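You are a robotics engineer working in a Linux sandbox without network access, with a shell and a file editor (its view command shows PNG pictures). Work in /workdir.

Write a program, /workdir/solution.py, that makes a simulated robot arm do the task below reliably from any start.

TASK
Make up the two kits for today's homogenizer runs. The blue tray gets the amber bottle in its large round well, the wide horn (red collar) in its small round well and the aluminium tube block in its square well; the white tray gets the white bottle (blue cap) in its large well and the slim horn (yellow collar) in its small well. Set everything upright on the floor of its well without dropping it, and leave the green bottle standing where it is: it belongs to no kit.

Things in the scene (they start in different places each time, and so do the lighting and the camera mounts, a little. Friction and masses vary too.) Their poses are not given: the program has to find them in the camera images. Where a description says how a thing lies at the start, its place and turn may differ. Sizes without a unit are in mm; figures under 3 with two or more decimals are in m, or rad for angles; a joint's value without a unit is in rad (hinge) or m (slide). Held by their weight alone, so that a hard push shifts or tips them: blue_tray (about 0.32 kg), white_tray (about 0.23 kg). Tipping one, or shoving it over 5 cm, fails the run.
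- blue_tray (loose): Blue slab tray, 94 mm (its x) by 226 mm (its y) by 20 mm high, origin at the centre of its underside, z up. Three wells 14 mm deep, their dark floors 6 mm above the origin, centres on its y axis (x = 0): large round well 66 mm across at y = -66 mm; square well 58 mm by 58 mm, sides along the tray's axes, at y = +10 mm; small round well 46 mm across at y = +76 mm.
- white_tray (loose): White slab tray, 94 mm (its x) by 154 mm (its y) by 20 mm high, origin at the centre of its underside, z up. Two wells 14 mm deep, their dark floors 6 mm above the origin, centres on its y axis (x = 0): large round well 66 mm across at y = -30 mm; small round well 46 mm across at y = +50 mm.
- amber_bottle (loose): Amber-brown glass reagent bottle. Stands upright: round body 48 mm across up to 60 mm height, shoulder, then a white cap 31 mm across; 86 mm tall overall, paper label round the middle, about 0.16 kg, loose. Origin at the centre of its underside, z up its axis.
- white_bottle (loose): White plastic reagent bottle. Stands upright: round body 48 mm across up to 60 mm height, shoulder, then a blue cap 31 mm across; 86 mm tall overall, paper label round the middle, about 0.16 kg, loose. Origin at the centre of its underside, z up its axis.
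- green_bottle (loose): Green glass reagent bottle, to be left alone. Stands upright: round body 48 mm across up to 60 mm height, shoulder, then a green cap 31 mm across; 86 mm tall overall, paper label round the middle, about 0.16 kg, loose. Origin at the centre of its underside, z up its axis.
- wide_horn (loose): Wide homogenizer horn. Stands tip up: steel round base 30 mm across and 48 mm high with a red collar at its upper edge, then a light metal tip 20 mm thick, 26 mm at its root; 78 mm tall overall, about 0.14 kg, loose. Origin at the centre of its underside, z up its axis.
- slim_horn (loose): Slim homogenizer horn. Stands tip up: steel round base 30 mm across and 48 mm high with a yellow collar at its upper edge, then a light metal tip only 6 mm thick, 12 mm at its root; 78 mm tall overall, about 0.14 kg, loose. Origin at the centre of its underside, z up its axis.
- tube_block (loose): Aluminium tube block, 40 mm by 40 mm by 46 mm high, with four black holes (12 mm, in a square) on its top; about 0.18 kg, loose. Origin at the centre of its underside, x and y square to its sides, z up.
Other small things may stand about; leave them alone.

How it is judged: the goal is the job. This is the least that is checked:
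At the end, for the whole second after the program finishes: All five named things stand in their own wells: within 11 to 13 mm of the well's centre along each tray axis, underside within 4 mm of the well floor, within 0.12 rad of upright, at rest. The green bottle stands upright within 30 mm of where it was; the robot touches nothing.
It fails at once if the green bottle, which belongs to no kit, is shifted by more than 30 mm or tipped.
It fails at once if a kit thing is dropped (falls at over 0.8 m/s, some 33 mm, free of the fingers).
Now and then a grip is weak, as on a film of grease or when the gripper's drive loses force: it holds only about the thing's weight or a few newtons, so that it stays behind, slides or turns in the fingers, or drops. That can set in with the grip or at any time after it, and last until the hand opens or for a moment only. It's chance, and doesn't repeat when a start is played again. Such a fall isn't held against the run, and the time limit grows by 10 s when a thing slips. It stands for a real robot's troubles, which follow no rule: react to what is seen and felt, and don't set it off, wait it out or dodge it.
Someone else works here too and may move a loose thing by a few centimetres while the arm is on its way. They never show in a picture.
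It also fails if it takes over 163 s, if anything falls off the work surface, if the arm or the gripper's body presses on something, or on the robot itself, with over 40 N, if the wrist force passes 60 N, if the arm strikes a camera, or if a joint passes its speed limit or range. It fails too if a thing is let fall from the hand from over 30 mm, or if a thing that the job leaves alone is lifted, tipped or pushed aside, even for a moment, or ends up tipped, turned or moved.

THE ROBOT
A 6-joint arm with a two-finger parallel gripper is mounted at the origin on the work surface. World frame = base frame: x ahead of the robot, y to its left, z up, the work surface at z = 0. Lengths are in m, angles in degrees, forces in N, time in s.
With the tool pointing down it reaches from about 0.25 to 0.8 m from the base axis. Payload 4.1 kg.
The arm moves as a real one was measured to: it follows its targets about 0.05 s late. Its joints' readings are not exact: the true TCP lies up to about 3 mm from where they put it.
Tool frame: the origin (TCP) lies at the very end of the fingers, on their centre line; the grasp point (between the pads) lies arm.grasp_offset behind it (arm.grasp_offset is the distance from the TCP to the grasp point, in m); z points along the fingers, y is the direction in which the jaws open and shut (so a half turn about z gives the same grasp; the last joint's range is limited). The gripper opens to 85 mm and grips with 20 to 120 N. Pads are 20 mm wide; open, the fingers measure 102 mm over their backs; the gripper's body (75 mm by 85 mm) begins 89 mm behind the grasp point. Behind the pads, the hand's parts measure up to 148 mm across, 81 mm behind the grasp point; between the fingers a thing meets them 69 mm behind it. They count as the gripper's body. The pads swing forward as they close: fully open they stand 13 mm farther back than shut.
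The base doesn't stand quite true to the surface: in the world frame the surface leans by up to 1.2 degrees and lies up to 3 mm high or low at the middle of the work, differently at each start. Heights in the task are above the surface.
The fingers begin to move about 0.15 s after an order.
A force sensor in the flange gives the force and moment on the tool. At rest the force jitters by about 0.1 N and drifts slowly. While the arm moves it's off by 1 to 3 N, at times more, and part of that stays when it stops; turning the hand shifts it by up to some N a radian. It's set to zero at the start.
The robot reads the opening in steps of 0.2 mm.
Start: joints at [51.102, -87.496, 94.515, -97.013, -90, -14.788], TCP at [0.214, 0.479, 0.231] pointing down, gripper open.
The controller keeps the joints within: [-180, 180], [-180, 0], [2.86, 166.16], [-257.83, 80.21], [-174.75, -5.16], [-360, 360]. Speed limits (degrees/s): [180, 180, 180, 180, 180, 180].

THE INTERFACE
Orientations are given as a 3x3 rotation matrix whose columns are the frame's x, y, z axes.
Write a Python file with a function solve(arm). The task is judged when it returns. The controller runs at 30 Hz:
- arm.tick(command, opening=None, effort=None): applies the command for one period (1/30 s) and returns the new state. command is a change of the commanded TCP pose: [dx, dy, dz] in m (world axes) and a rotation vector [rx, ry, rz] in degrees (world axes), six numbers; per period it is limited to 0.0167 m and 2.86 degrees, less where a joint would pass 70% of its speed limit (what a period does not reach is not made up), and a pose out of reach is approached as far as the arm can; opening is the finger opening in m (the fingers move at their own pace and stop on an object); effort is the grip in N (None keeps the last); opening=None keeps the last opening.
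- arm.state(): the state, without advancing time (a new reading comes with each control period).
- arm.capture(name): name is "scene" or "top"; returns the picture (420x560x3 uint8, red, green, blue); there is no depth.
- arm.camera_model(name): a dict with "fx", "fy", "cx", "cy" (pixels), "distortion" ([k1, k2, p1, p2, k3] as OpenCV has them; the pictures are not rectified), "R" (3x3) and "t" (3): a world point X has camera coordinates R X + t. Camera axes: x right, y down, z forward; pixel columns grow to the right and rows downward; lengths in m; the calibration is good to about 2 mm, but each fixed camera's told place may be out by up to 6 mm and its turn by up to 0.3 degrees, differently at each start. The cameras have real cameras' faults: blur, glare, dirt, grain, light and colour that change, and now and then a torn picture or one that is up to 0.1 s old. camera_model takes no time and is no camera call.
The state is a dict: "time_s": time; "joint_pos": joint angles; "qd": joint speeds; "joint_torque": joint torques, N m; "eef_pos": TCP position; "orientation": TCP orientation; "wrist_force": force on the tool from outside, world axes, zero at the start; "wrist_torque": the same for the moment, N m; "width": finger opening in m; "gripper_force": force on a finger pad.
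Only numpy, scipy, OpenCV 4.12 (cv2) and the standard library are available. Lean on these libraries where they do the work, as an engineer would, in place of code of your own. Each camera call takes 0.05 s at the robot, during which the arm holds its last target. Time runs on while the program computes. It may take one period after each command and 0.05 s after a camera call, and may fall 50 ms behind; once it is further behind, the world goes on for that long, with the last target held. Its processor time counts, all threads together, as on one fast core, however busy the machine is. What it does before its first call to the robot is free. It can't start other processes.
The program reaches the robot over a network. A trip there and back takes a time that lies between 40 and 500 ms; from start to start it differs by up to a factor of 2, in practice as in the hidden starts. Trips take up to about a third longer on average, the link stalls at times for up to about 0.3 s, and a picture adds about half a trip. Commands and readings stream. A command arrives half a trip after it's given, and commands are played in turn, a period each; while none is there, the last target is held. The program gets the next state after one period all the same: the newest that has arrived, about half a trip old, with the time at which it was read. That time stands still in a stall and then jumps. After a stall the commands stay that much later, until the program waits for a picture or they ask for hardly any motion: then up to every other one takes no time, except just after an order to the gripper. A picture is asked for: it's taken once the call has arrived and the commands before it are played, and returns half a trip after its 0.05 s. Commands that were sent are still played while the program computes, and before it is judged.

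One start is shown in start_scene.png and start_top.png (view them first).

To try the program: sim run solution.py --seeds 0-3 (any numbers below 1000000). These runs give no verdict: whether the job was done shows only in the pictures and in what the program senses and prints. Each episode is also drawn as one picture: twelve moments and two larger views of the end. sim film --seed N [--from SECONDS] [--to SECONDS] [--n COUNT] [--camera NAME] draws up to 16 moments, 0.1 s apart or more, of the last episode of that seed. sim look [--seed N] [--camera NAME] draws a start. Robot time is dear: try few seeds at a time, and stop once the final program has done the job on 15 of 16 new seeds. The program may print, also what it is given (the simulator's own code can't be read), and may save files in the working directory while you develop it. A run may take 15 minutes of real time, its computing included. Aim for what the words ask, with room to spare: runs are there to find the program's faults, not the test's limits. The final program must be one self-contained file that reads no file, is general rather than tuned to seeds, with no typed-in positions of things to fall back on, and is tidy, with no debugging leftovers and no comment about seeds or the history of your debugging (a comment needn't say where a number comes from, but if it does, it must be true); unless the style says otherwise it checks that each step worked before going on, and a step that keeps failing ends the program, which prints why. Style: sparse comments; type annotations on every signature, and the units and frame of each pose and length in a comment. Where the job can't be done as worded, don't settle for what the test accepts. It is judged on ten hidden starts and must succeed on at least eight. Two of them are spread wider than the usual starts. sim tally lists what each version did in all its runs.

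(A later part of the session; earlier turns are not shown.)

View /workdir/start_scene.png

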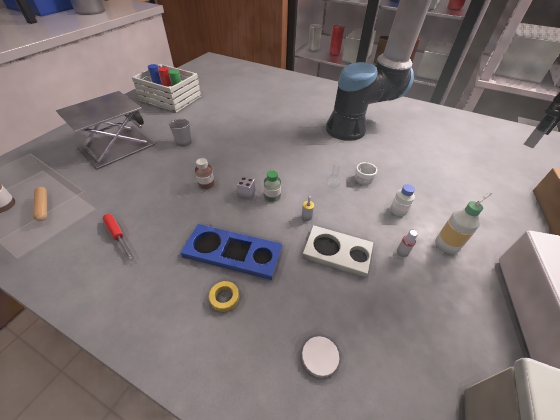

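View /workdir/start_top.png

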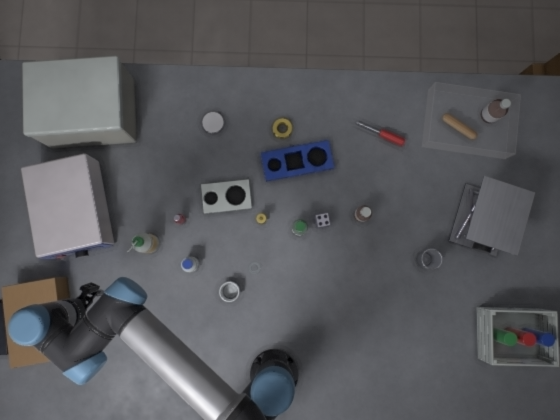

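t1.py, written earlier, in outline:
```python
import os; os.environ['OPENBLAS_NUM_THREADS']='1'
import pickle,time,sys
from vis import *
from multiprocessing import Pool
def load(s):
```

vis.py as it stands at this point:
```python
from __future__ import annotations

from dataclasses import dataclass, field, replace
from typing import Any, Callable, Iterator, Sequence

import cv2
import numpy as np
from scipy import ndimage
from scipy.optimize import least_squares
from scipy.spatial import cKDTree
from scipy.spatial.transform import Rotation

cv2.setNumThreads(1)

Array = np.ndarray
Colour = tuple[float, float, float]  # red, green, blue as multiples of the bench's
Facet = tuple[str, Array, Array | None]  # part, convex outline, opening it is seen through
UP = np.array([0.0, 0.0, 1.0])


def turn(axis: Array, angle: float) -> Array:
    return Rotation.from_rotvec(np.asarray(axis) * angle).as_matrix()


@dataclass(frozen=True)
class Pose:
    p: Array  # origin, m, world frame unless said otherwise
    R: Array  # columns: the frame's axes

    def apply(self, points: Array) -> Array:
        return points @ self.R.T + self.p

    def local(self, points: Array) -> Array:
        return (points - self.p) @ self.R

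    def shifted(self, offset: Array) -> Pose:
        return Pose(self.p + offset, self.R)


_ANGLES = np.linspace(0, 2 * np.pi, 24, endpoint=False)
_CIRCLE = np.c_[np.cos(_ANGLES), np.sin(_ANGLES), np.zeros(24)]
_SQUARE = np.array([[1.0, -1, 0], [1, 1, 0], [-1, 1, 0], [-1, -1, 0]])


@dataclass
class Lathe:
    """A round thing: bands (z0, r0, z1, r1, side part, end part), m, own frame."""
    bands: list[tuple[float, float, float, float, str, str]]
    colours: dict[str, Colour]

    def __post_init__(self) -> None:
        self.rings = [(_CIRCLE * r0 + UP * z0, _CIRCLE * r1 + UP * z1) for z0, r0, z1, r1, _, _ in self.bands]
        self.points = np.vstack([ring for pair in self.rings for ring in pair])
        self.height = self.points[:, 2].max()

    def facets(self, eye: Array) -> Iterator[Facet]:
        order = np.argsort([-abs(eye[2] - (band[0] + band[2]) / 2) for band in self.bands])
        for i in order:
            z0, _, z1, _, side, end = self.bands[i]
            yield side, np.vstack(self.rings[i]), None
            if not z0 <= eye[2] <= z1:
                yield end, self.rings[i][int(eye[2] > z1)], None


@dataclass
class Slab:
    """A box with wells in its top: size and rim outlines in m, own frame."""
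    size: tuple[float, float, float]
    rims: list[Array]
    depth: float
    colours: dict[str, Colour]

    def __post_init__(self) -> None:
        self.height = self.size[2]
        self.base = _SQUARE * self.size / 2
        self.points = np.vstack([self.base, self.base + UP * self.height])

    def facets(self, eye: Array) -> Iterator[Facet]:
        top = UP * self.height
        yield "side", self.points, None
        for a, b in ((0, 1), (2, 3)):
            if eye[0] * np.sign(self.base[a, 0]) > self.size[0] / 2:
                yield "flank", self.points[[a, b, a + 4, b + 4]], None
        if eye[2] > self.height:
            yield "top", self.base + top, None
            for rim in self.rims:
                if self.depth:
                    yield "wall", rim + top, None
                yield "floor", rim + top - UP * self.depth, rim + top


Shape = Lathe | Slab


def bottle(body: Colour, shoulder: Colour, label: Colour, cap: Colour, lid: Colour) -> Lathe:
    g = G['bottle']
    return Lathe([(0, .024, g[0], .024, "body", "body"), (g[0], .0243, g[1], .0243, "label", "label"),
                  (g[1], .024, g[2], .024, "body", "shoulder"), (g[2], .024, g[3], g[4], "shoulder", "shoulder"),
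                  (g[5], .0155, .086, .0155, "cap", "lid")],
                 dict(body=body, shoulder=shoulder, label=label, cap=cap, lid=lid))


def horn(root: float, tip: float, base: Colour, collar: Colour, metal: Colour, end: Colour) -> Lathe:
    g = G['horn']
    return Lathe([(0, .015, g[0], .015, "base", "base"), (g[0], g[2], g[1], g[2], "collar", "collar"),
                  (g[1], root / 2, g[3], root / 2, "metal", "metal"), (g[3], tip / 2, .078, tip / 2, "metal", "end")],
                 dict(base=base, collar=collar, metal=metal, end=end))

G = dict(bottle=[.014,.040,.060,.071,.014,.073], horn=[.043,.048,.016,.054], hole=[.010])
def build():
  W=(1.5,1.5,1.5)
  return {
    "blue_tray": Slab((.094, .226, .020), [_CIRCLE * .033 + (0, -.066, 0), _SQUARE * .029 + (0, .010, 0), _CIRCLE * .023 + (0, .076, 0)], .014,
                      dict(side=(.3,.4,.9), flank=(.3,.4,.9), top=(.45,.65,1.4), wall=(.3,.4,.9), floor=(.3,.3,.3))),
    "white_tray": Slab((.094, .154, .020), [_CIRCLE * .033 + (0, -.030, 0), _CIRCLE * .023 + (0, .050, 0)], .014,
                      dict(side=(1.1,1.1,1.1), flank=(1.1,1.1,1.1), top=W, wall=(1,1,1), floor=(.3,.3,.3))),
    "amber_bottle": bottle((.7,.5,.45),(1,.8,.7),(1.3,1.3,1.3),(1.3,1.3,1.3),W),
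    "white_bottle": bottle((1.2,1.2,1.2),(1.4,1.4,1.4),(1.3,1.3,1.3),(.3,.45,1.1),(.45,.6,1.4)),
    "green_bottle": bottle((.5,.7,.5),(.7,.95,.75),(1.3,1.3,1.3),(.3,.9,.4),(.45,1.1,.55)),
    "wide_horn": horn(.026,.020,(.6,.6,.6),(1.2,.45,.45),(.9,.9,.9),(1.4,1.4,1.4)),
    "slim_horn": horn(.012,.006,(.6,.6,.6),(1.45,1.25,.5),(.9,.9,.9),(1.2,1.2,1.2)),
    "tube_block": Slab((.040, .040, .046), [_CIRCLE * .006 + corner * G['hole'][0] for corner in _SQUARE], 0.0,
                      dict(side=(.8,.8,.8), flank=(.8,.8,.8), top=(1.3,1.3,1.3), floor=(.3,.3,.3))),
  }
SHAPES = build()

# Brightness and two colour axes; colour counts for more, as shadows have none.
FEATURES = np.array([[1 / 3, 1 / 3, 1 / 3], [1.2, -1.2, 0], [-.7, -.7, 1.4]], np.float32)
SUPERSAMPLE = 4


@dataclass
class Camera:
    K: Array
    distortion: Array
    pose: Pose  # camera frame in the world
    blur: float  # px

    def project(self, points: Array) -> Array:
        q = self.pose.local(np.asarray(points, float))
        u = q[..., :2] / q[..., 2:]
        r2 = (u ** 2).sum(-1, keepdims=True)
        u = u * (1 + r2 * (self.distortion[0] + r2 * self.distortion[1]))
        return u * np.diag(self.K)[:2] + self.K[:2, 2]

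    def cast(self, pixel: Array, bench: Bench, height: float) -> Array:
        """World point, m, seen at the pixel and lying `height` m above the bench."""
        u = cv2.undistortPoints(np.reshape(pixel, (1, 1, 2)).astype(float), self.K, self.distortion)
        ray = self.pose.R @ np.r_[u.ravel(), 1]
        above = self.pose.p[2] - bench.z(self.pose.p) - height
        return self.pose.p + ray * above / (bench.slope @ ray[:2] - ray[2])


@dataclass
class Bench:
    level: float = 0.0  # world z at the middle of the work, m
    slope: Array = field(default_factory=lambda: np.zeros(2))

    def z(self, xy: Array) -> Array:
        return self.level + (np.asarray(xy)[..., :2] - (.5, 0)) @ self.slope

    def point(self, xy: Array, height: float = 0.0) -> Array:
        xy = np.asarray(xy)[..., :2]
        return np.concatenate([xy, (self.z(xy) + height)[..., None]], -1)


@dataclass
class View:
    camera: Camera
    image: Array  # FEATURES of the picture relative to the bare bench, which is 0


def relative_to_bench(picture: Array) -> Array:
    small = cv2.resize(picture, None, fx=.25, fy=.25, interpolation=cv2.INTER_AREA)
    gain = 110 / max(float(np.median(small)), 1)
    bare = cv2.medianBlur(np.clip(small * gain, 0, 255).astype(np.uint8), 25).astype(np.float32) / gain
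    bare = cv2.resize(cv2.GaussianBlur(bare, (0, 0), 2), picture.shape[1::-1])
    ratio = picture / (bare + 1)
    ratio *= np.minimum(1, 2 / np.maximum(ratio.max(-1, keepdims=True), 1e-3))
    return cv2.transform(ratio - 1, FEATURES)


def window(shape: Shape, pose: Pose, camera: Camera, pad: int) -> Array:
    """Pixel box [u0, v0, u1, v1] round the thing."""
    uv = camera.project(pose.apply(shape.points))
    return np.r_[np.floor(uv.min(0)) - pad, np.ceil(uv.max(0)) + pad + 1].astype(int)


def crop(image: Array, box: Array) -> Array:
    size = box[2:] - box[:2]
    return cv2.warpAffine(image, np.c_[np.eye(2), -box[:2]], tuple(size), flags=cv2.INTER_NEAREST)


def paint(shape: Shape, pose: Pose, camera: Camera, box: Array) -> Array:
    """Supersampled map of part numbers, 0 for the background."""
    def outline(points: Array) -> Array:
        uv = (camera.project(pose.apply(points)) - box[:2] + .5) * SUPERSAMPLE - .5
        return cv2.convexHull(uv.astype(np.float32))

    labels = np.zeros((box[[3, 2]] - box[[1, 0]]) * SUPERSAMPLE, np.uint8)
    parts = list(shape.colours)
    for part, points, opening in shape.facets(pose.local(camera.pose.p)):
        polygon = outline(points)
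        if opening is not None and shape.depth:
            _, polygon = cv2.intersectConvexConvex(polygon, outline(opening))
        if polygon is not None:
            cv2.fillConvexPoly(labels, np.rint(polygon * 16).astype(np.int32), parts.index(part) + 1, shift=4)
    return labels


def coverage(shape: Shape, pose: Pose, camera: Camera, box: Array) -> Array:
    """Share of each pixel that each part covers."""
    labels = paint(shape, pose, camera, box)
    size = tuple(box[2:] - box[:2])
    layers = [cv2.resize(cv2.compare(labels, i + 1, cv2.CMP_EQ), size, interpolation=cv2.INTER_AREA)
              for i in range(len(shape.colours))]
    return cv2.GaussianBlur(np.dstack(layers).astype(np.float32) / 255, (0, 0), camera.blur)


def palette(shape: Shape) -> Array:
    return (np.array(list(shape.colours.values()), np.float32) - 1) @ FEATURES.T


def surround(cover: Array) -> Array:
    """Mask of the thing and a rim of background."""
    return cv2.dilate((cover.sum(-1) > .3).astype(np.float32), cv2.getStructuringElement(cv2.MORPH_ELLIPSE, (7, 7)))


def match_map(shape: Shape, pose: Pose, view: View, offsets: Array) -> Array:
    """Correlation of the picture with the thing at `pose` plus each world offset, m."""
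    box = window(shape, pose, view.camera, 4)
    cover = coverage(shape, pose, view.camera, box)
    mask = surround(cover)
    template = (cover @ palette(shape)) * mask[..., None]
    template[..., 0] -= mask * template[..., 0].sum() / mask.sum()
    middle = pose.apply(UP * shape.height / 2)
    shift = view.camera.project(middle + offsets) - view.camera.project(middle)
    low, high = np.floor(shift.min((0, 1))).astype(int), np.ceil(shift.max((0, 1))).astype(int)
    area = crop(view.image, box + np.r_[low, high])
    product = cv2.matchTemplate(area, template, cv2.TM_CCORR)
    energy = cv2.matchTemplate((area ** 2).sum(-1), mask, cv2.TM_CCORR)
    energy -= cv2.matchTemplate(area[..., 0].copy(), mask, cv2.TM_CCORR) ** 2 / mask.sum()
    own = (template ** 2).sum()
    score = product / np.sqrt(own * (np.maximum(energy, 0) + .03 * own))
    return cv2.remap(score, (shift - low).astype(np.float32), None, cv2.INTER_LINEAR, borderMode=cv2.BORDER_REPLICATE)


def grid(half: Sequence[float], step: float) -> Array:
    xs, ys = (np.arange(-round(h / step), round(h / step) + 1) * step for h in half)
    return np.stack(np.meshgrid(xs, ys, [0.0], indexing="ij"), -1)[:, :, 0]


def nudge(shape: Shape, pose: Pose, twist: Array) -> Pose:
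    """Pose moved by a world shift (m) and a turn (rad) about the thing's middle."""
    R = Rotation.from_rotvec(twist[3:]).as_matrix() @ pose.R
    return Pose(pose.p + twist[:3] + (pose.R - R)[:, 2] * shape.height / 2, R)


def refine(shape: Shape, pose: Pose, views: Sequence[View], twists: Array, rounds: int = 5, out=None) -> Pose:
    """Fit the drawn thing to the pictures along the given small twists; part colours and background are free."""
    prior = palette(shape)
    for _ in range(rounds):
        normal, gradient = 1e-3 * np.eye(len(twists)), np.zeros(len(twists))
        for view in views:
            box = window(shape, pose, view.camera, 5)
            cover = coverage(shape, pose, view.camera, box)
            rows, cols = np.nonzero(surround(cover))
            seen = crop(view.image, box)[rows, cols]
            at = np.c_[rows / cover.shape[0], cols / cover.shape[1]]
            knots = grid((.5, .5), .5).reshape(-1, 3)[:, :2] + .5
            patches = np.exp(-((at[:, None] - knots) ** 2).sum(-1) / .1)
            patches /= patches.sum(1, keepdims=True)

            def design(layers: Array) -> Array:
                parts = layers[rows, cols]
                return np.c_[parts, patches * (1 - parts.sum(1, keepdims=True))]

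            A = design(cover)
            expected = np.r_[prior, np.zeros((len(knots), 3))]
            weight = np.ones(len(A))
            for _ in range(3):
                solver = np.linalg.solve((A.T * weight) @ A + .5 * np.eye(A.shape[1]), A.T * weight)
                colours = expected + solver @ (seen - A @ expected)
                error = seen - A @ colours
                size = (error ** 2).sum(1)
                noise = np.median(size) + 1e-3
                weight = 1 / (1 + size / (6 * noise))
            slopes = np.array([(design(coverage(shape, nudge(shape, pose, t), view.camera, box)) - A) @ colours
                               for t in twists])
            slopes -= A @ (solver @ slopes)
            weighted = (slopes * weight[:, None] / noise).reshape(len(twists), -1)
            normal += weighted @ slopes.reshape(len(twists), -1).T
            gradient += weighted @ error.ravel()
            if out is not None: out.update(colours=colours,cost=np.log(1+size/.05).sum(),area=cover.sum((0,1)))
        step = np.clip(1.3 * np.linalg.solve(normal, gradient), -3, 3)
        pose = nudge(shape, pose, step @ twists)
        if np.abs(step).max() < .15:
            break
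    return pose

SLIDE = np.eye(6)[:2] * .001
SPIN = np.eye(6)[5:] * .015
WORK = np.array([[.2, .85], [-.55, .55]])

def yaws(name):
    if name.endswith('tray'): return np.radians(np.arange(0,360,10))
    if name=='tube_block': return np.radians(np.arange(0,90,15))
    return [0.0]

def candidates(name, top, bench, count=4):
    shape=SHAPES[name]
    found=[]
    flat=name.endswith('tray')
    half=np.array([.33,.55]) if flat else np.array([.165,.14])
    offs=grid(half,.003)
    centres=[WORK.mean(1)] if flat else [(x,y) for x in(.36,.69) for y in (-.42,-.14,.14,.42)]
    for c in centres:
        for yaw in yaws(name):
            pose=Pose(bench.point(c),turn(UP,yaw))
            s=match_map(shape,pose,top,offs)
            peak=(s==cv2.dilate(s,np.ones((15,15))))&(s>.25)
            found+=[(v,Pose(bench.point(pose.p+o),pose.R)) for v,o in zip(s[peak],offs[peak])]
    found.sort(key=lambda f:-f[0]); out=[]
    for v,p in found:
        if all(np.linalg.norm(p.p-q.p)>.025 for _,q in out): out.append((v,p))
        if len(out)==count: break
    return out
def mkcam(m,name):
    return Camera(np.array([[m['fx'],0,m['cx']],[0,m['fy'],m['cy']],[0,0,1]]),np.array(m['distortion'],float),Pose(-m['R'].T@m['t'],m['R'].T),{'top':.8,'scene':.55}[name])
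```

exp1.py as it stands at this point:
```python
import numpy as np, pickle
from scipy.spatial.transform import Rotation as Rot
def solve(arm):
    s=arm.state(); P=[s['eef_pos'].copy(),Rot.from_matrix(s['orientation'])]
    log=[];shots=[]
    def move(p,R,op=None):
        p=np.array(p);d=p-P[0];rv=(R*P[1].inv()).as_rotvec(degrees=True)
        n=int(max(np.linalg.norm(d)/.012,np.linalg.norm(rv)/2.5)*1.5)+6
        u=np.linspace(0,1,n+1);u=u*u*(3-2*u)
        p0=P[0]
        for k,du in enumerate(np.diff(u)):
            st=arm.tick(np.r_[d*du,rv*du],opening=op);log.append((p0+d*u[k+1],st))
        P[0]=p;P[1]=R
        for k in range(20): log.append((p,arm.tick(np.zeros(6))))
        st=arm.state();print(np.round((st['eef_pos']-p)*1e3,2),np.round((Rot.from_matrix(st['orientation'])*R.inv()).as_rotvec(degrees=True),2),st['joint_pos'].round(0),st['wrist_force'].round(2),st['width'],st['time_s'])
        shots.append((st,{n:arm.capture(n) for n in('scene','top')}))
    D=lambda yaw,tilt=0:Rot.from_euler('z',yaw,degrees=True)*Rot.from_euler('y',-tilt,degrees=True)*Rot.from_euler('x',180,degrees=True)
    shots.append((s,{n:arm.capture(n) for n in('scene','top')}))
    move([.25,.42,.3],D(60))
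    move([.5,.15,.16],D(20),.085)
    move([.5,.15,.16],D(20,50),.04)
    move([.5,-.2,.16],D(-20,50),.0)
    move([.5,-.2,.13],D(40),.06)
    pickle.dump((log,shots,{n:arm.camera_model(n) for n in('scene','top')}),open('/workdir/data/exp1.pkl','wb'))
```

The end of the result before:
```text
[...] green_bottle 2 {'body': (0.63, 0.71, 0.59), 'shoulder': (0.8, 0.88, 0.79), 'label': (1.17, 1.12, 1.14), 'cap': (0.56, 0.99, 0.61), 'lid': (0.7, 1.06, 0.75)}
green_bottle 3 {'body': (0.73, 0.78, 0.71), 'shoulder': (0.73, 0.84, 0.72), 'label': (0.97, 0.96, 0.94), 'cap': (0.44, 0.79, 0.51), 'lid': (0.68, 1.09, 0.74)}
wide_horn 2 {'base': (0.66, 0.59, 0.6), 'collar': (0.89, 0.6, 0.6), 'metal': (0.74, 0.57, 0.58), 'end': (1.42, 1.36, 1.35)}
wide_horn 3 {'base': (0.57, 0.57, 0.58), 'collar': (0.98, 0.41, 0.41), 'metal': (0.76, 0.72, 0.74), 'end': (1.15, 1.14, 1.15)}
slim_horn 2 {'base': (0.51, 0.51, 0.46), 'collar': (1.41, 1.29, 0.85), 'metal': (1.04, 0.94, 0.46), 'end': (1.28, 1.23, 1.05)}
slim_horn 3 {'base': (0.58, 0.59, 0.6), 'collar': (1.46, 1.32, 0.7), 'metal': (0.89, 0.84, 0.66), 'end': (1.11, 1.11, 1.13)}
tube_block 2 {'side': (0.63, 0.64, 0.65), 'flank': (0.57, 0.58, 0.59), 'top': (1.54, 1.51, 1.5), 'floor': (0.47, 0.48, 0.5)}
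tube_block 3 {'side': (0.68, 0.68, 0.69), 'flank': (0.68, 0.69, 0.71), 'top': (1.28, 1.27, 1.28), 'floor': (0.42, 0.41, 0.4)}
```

```bash
cd /workdir; cat > t2.py <<'E'
from t1 import *
R=pickle.load(open('data/R.pkl','rb'))
rows=[]
for s in (7,22,23):
    V=load(s);raw=pickle.load(open(f'data/s{s}.pkl','rb'))
    for k,cn in ((1,'scene'),(0,'top')):
      if k==0 and s!=7: continue
      T=[]
      for n in list(SHAPES)[2:]:
        sh=SHAPES[n];p=R[s][n][k];cam=V[cn].camera
        c=np.rint(cam.project(p.apply(UP*sh.height/2))).astype(int);box=np.r_[c-(13,20),c+(13,20)]
        im=np.median(raw['img'][cn],0).astype(np.float32);im=crop(im,box)*120/np.median(im)
        im=cv2.resize(np.clip(im,0,255).astype(np.uint8),None,fx=12,fy=12,interpolation=cv2.INTER_CUBIC)[...,::-1].copy()
        L=cv2.resize(paint(sh,p,cam,box),None,fx=3,fy=3,interpolation=cv2.INTER_NEAREST)
        e=(L!=np.roll(L,1,0))|(L!=np.roll(L,1,1));im[e]=(255,255,0);T.append(im)
      rows.append(np.hstack(T))
cv2.imwrite('pics/z.png',np.vstack(rows))
E
python3 t2.py
```

View /workdir/pics/z.png

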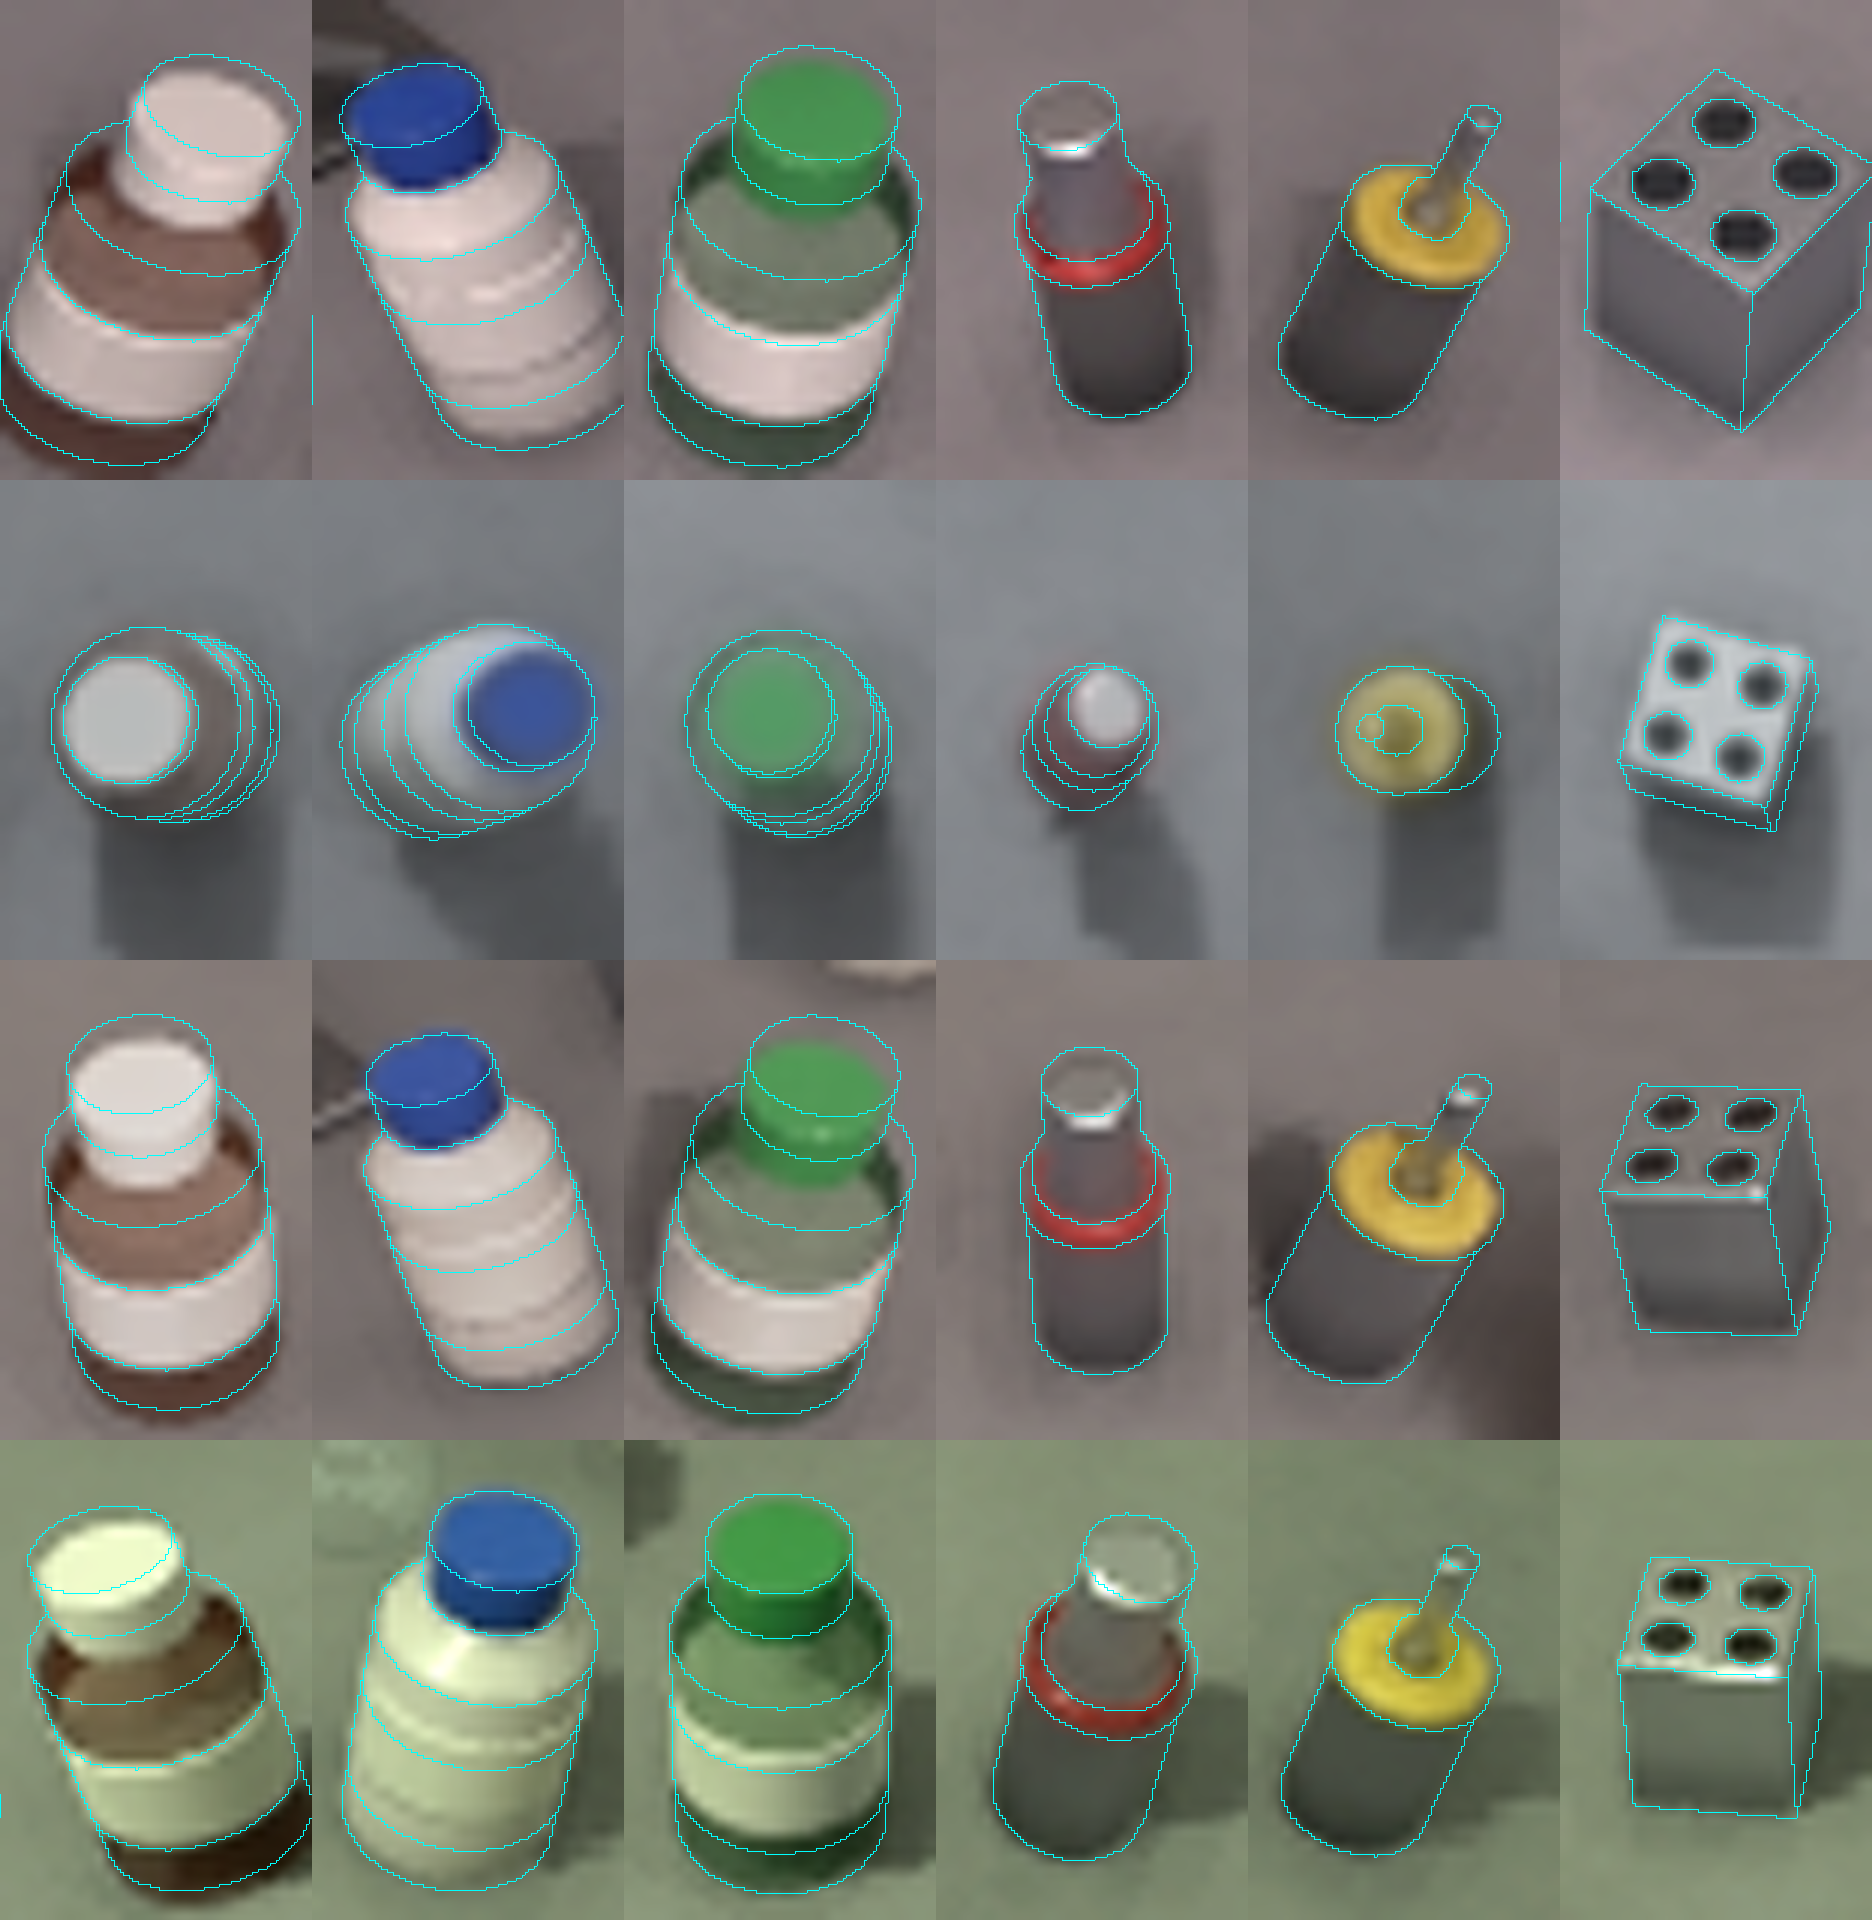

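```bash
cd /workdir; python3 - <<'E'
s=open('vis.py').read()
a=s.index('def bottle(');b=s.index('# Brightness')
s=s[:a]+'''def bottle(foot: Colour, body: Colour, shoulder: Colour, cap: Colour, lid: Colour) -> Lathe:
    g = G['bottle']
    return Lathe([(0, .024, g[0], .024, "foot", "foot"), (g[0], .024, g[1], .024, "label", "label"),
                  (g[1], .024, .060, .024, "body", "body"), (.060, .024, g[2], .014, "shoulder", "shoulder"),
                  (g[3], .0152, .086, .0152, "cap", "lid")],
                 dict(foot=foot, label=(1.15, 1.15, 1.12), body=body, shoulder=shoulder, cap=cap, lid=lid))


def horn(root: float, tip: float, collar: Colour, metal: Colour) -> Lathe:
    g = G['horn']
    return Lathe([(0, .015, g[0], .015, "base", "base"), (g[0], g[2], g[1], g[2], "collar", "collar"),
                  (g[1], root / 2, g[3], tip / 2, "metal", "metal"), (g[3], tip / 2, .078, tip / 2, "metal", "end")],
                 dict(base=(.57, .57, .58), collar=collar, metal=metal, end=(1.3, 1.28, 1.25)))

G = dict(bottle=[.018,.046,.071,.072], horn=[.043,.048,.0158,.056], hole=[.010])
def build():
  return {
    "blue_tray": Slab((.094, .226, .020), [_CIRCLE * .033 + (0, -.066, 0), _SQUARE * .029 + (0, .010, 0), _CIRCLE * .023 + (0, .076, 0)], .014,
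                      dict(side=(.35,.43,.75), flank=(.3,.38,.6), top=(.58,.75,1.25), wall=(.22,.33,.65), floor=(.3,.3,.3))),
    "white_tray": Slab((.094, .154, .020), [_CIRCLE * .033 + (0, -.030, 0), _CIRCLE * .023 + (0, .050, 0)], .014,
                      dict(side=(1,1,1), flank=(.8,.8,.8), top=(1.55,1.53,1.5), wall=(.9,.9,.9), floor=(.33,.32,.3))),
    "amber_bottle": bottle((.45,.33,.28),(.85,.68,.6),(.82,.68,.62),(1.15,1.13,1.1),(1.6,1.56,1.53)),
    "white_bottle": bottle((.9,.9,.87),(1.1,1.1,1.07),(1.33,1.32,1.3),(.3,.4,.75),(.52,.7,1.25)),
    "green_bottle": bottle((.35,.47,.36),(.73,.85,.72),(.75,.85,.74),(.4,.8,.48),(.62,1.08,.7)),
    "wide_horn": horn(.026,.020,(1.0,.45,.45),(.75,.68,.7)),
    "slim_horn": horn(.012,.006,(1.45,1.3,.72),(.92,.86,.6)),
    "tube_block": Slab((.040, .040, .046), [_CIRCLE * .006 + corner * G['hole'][0] for corner in _SQUARE], 0.0,
                      dict(side=(.68,.68,.69), flank=(.68,.68,.69), top=(1.35,1.35,1.35), floor=(.35,.35,.35))),
  }
SHAPES = build()

'''+s[b:]
open('vis.py','w').write(s)
E
cat > t3.py <<'E'
from t1 import *
import vis
R=pickle.load(open('data/R.pkl','rb'))
seeds=[0,1,2,3,7,10,15,17,19,22,23,24,25,27,28,29]
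VV={s:load(s) for s in seeds}
def cost(a):
    key,i,v=a
    old=G[key][i];G[key][i]=v;S=build();G[key][i]=old;c=0
    for n in {'bottle':['amber_bottle','green_bottle'],'horn':['wide_horn','slim_horn'],'hole':['tube_block']}[key]:
        for s in seeds:
            o={};p=refine(S[n],R[s][n][1],[VV[s]['scene']],SLIDE,8);refine(S[n],p,[VV[s]['scene']],SLIDE,1,o);c+=o['cost']
    return c
with Pool(4) as P:
  for key in G:
    for i,v in enumerate(G[key]):
        d=.0005 if v<.017 else .0015
        vs=[v+k*d for k in(-2,-1,0,1,2)]
        print(key,i,[(round(x*1e3,1),round(c)) for x,c in zip(vs,P.map(cost,[(key,i,x) for x in vs]))])
log,shots,cam=pickle.load(open('data/exp1.pkl','rb'))
T=[]
for st,im,c in [(s[0],s[1]['top'],cam['top']) for s in (shots[0],shots[1],shots[2],shots[5])]+[(d['state'],d['img']['top'][0],d['cam']['top']) for d in [pickle.load(open(f'data/s{s}.pkl','rb')) for s in (1,8,9,11)]]:
    C=mkcam(c,'top');u=C.project(st['eef_pos']+UP*.35)
    p=cv2.resize(cv2.getRectSubPix(im,(70,70),tuple(u))[...,::-1],None,fx=6,fy=6,interpolation=cv2.INTER_CUBIC);cv2.circle(p,(210,210),2,(0,0,255),-1);T.append(p)
cv2.imwrite('pics/z.png',np.vstack([np.hstack(T[:4]),np.hstack(T[4:])]))
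E
python3 t3.py
```

View /workdir/pics/z.png

```text
bottle 0 [(15.0, 7407), (16.5, 6946), (18.0, 6519), (19.5, 6214), (21.0, 6146)]
bottle 1 [(43.0, 6791), (44.5, 6616), (46.0, 6519), (47.5, 6541), (49.0, 6663)]
bottle 2 [(68.0, 6520), (69.5, 6520), (71.0, 6519), (72.5, 6521), (74.0, 6525)]
bottle 3 [(69.0, 6405), (70.5, 6402), (72.0, 6519), (73.5, 6676), (75.0, 6863)]
horn 0 [(40.0, 3873), (41.5, 3456), (43.0, 3100), (44.5, 2874), (46.0, 2840)]
horn 1 [(45.0, 3064), (46.5, 3034), (48.0, 3100), (49.5, 3317), (51.0, 3596)]
horn 2 [(14.8, 2528), (15.3, 2754), (15.8, 3100), (16.3, 3546), (16.8, 3989)]
horn 3 [(53.0, 3095), (54.5, 3099), (56.0, 3100), (57.5, 3109), (59.0, 3113)]
hole 0 [(9.0, 1594), (9.5, 1412), (10.0, 1347), (10.5, 1451), (11.0, 1645)]
```

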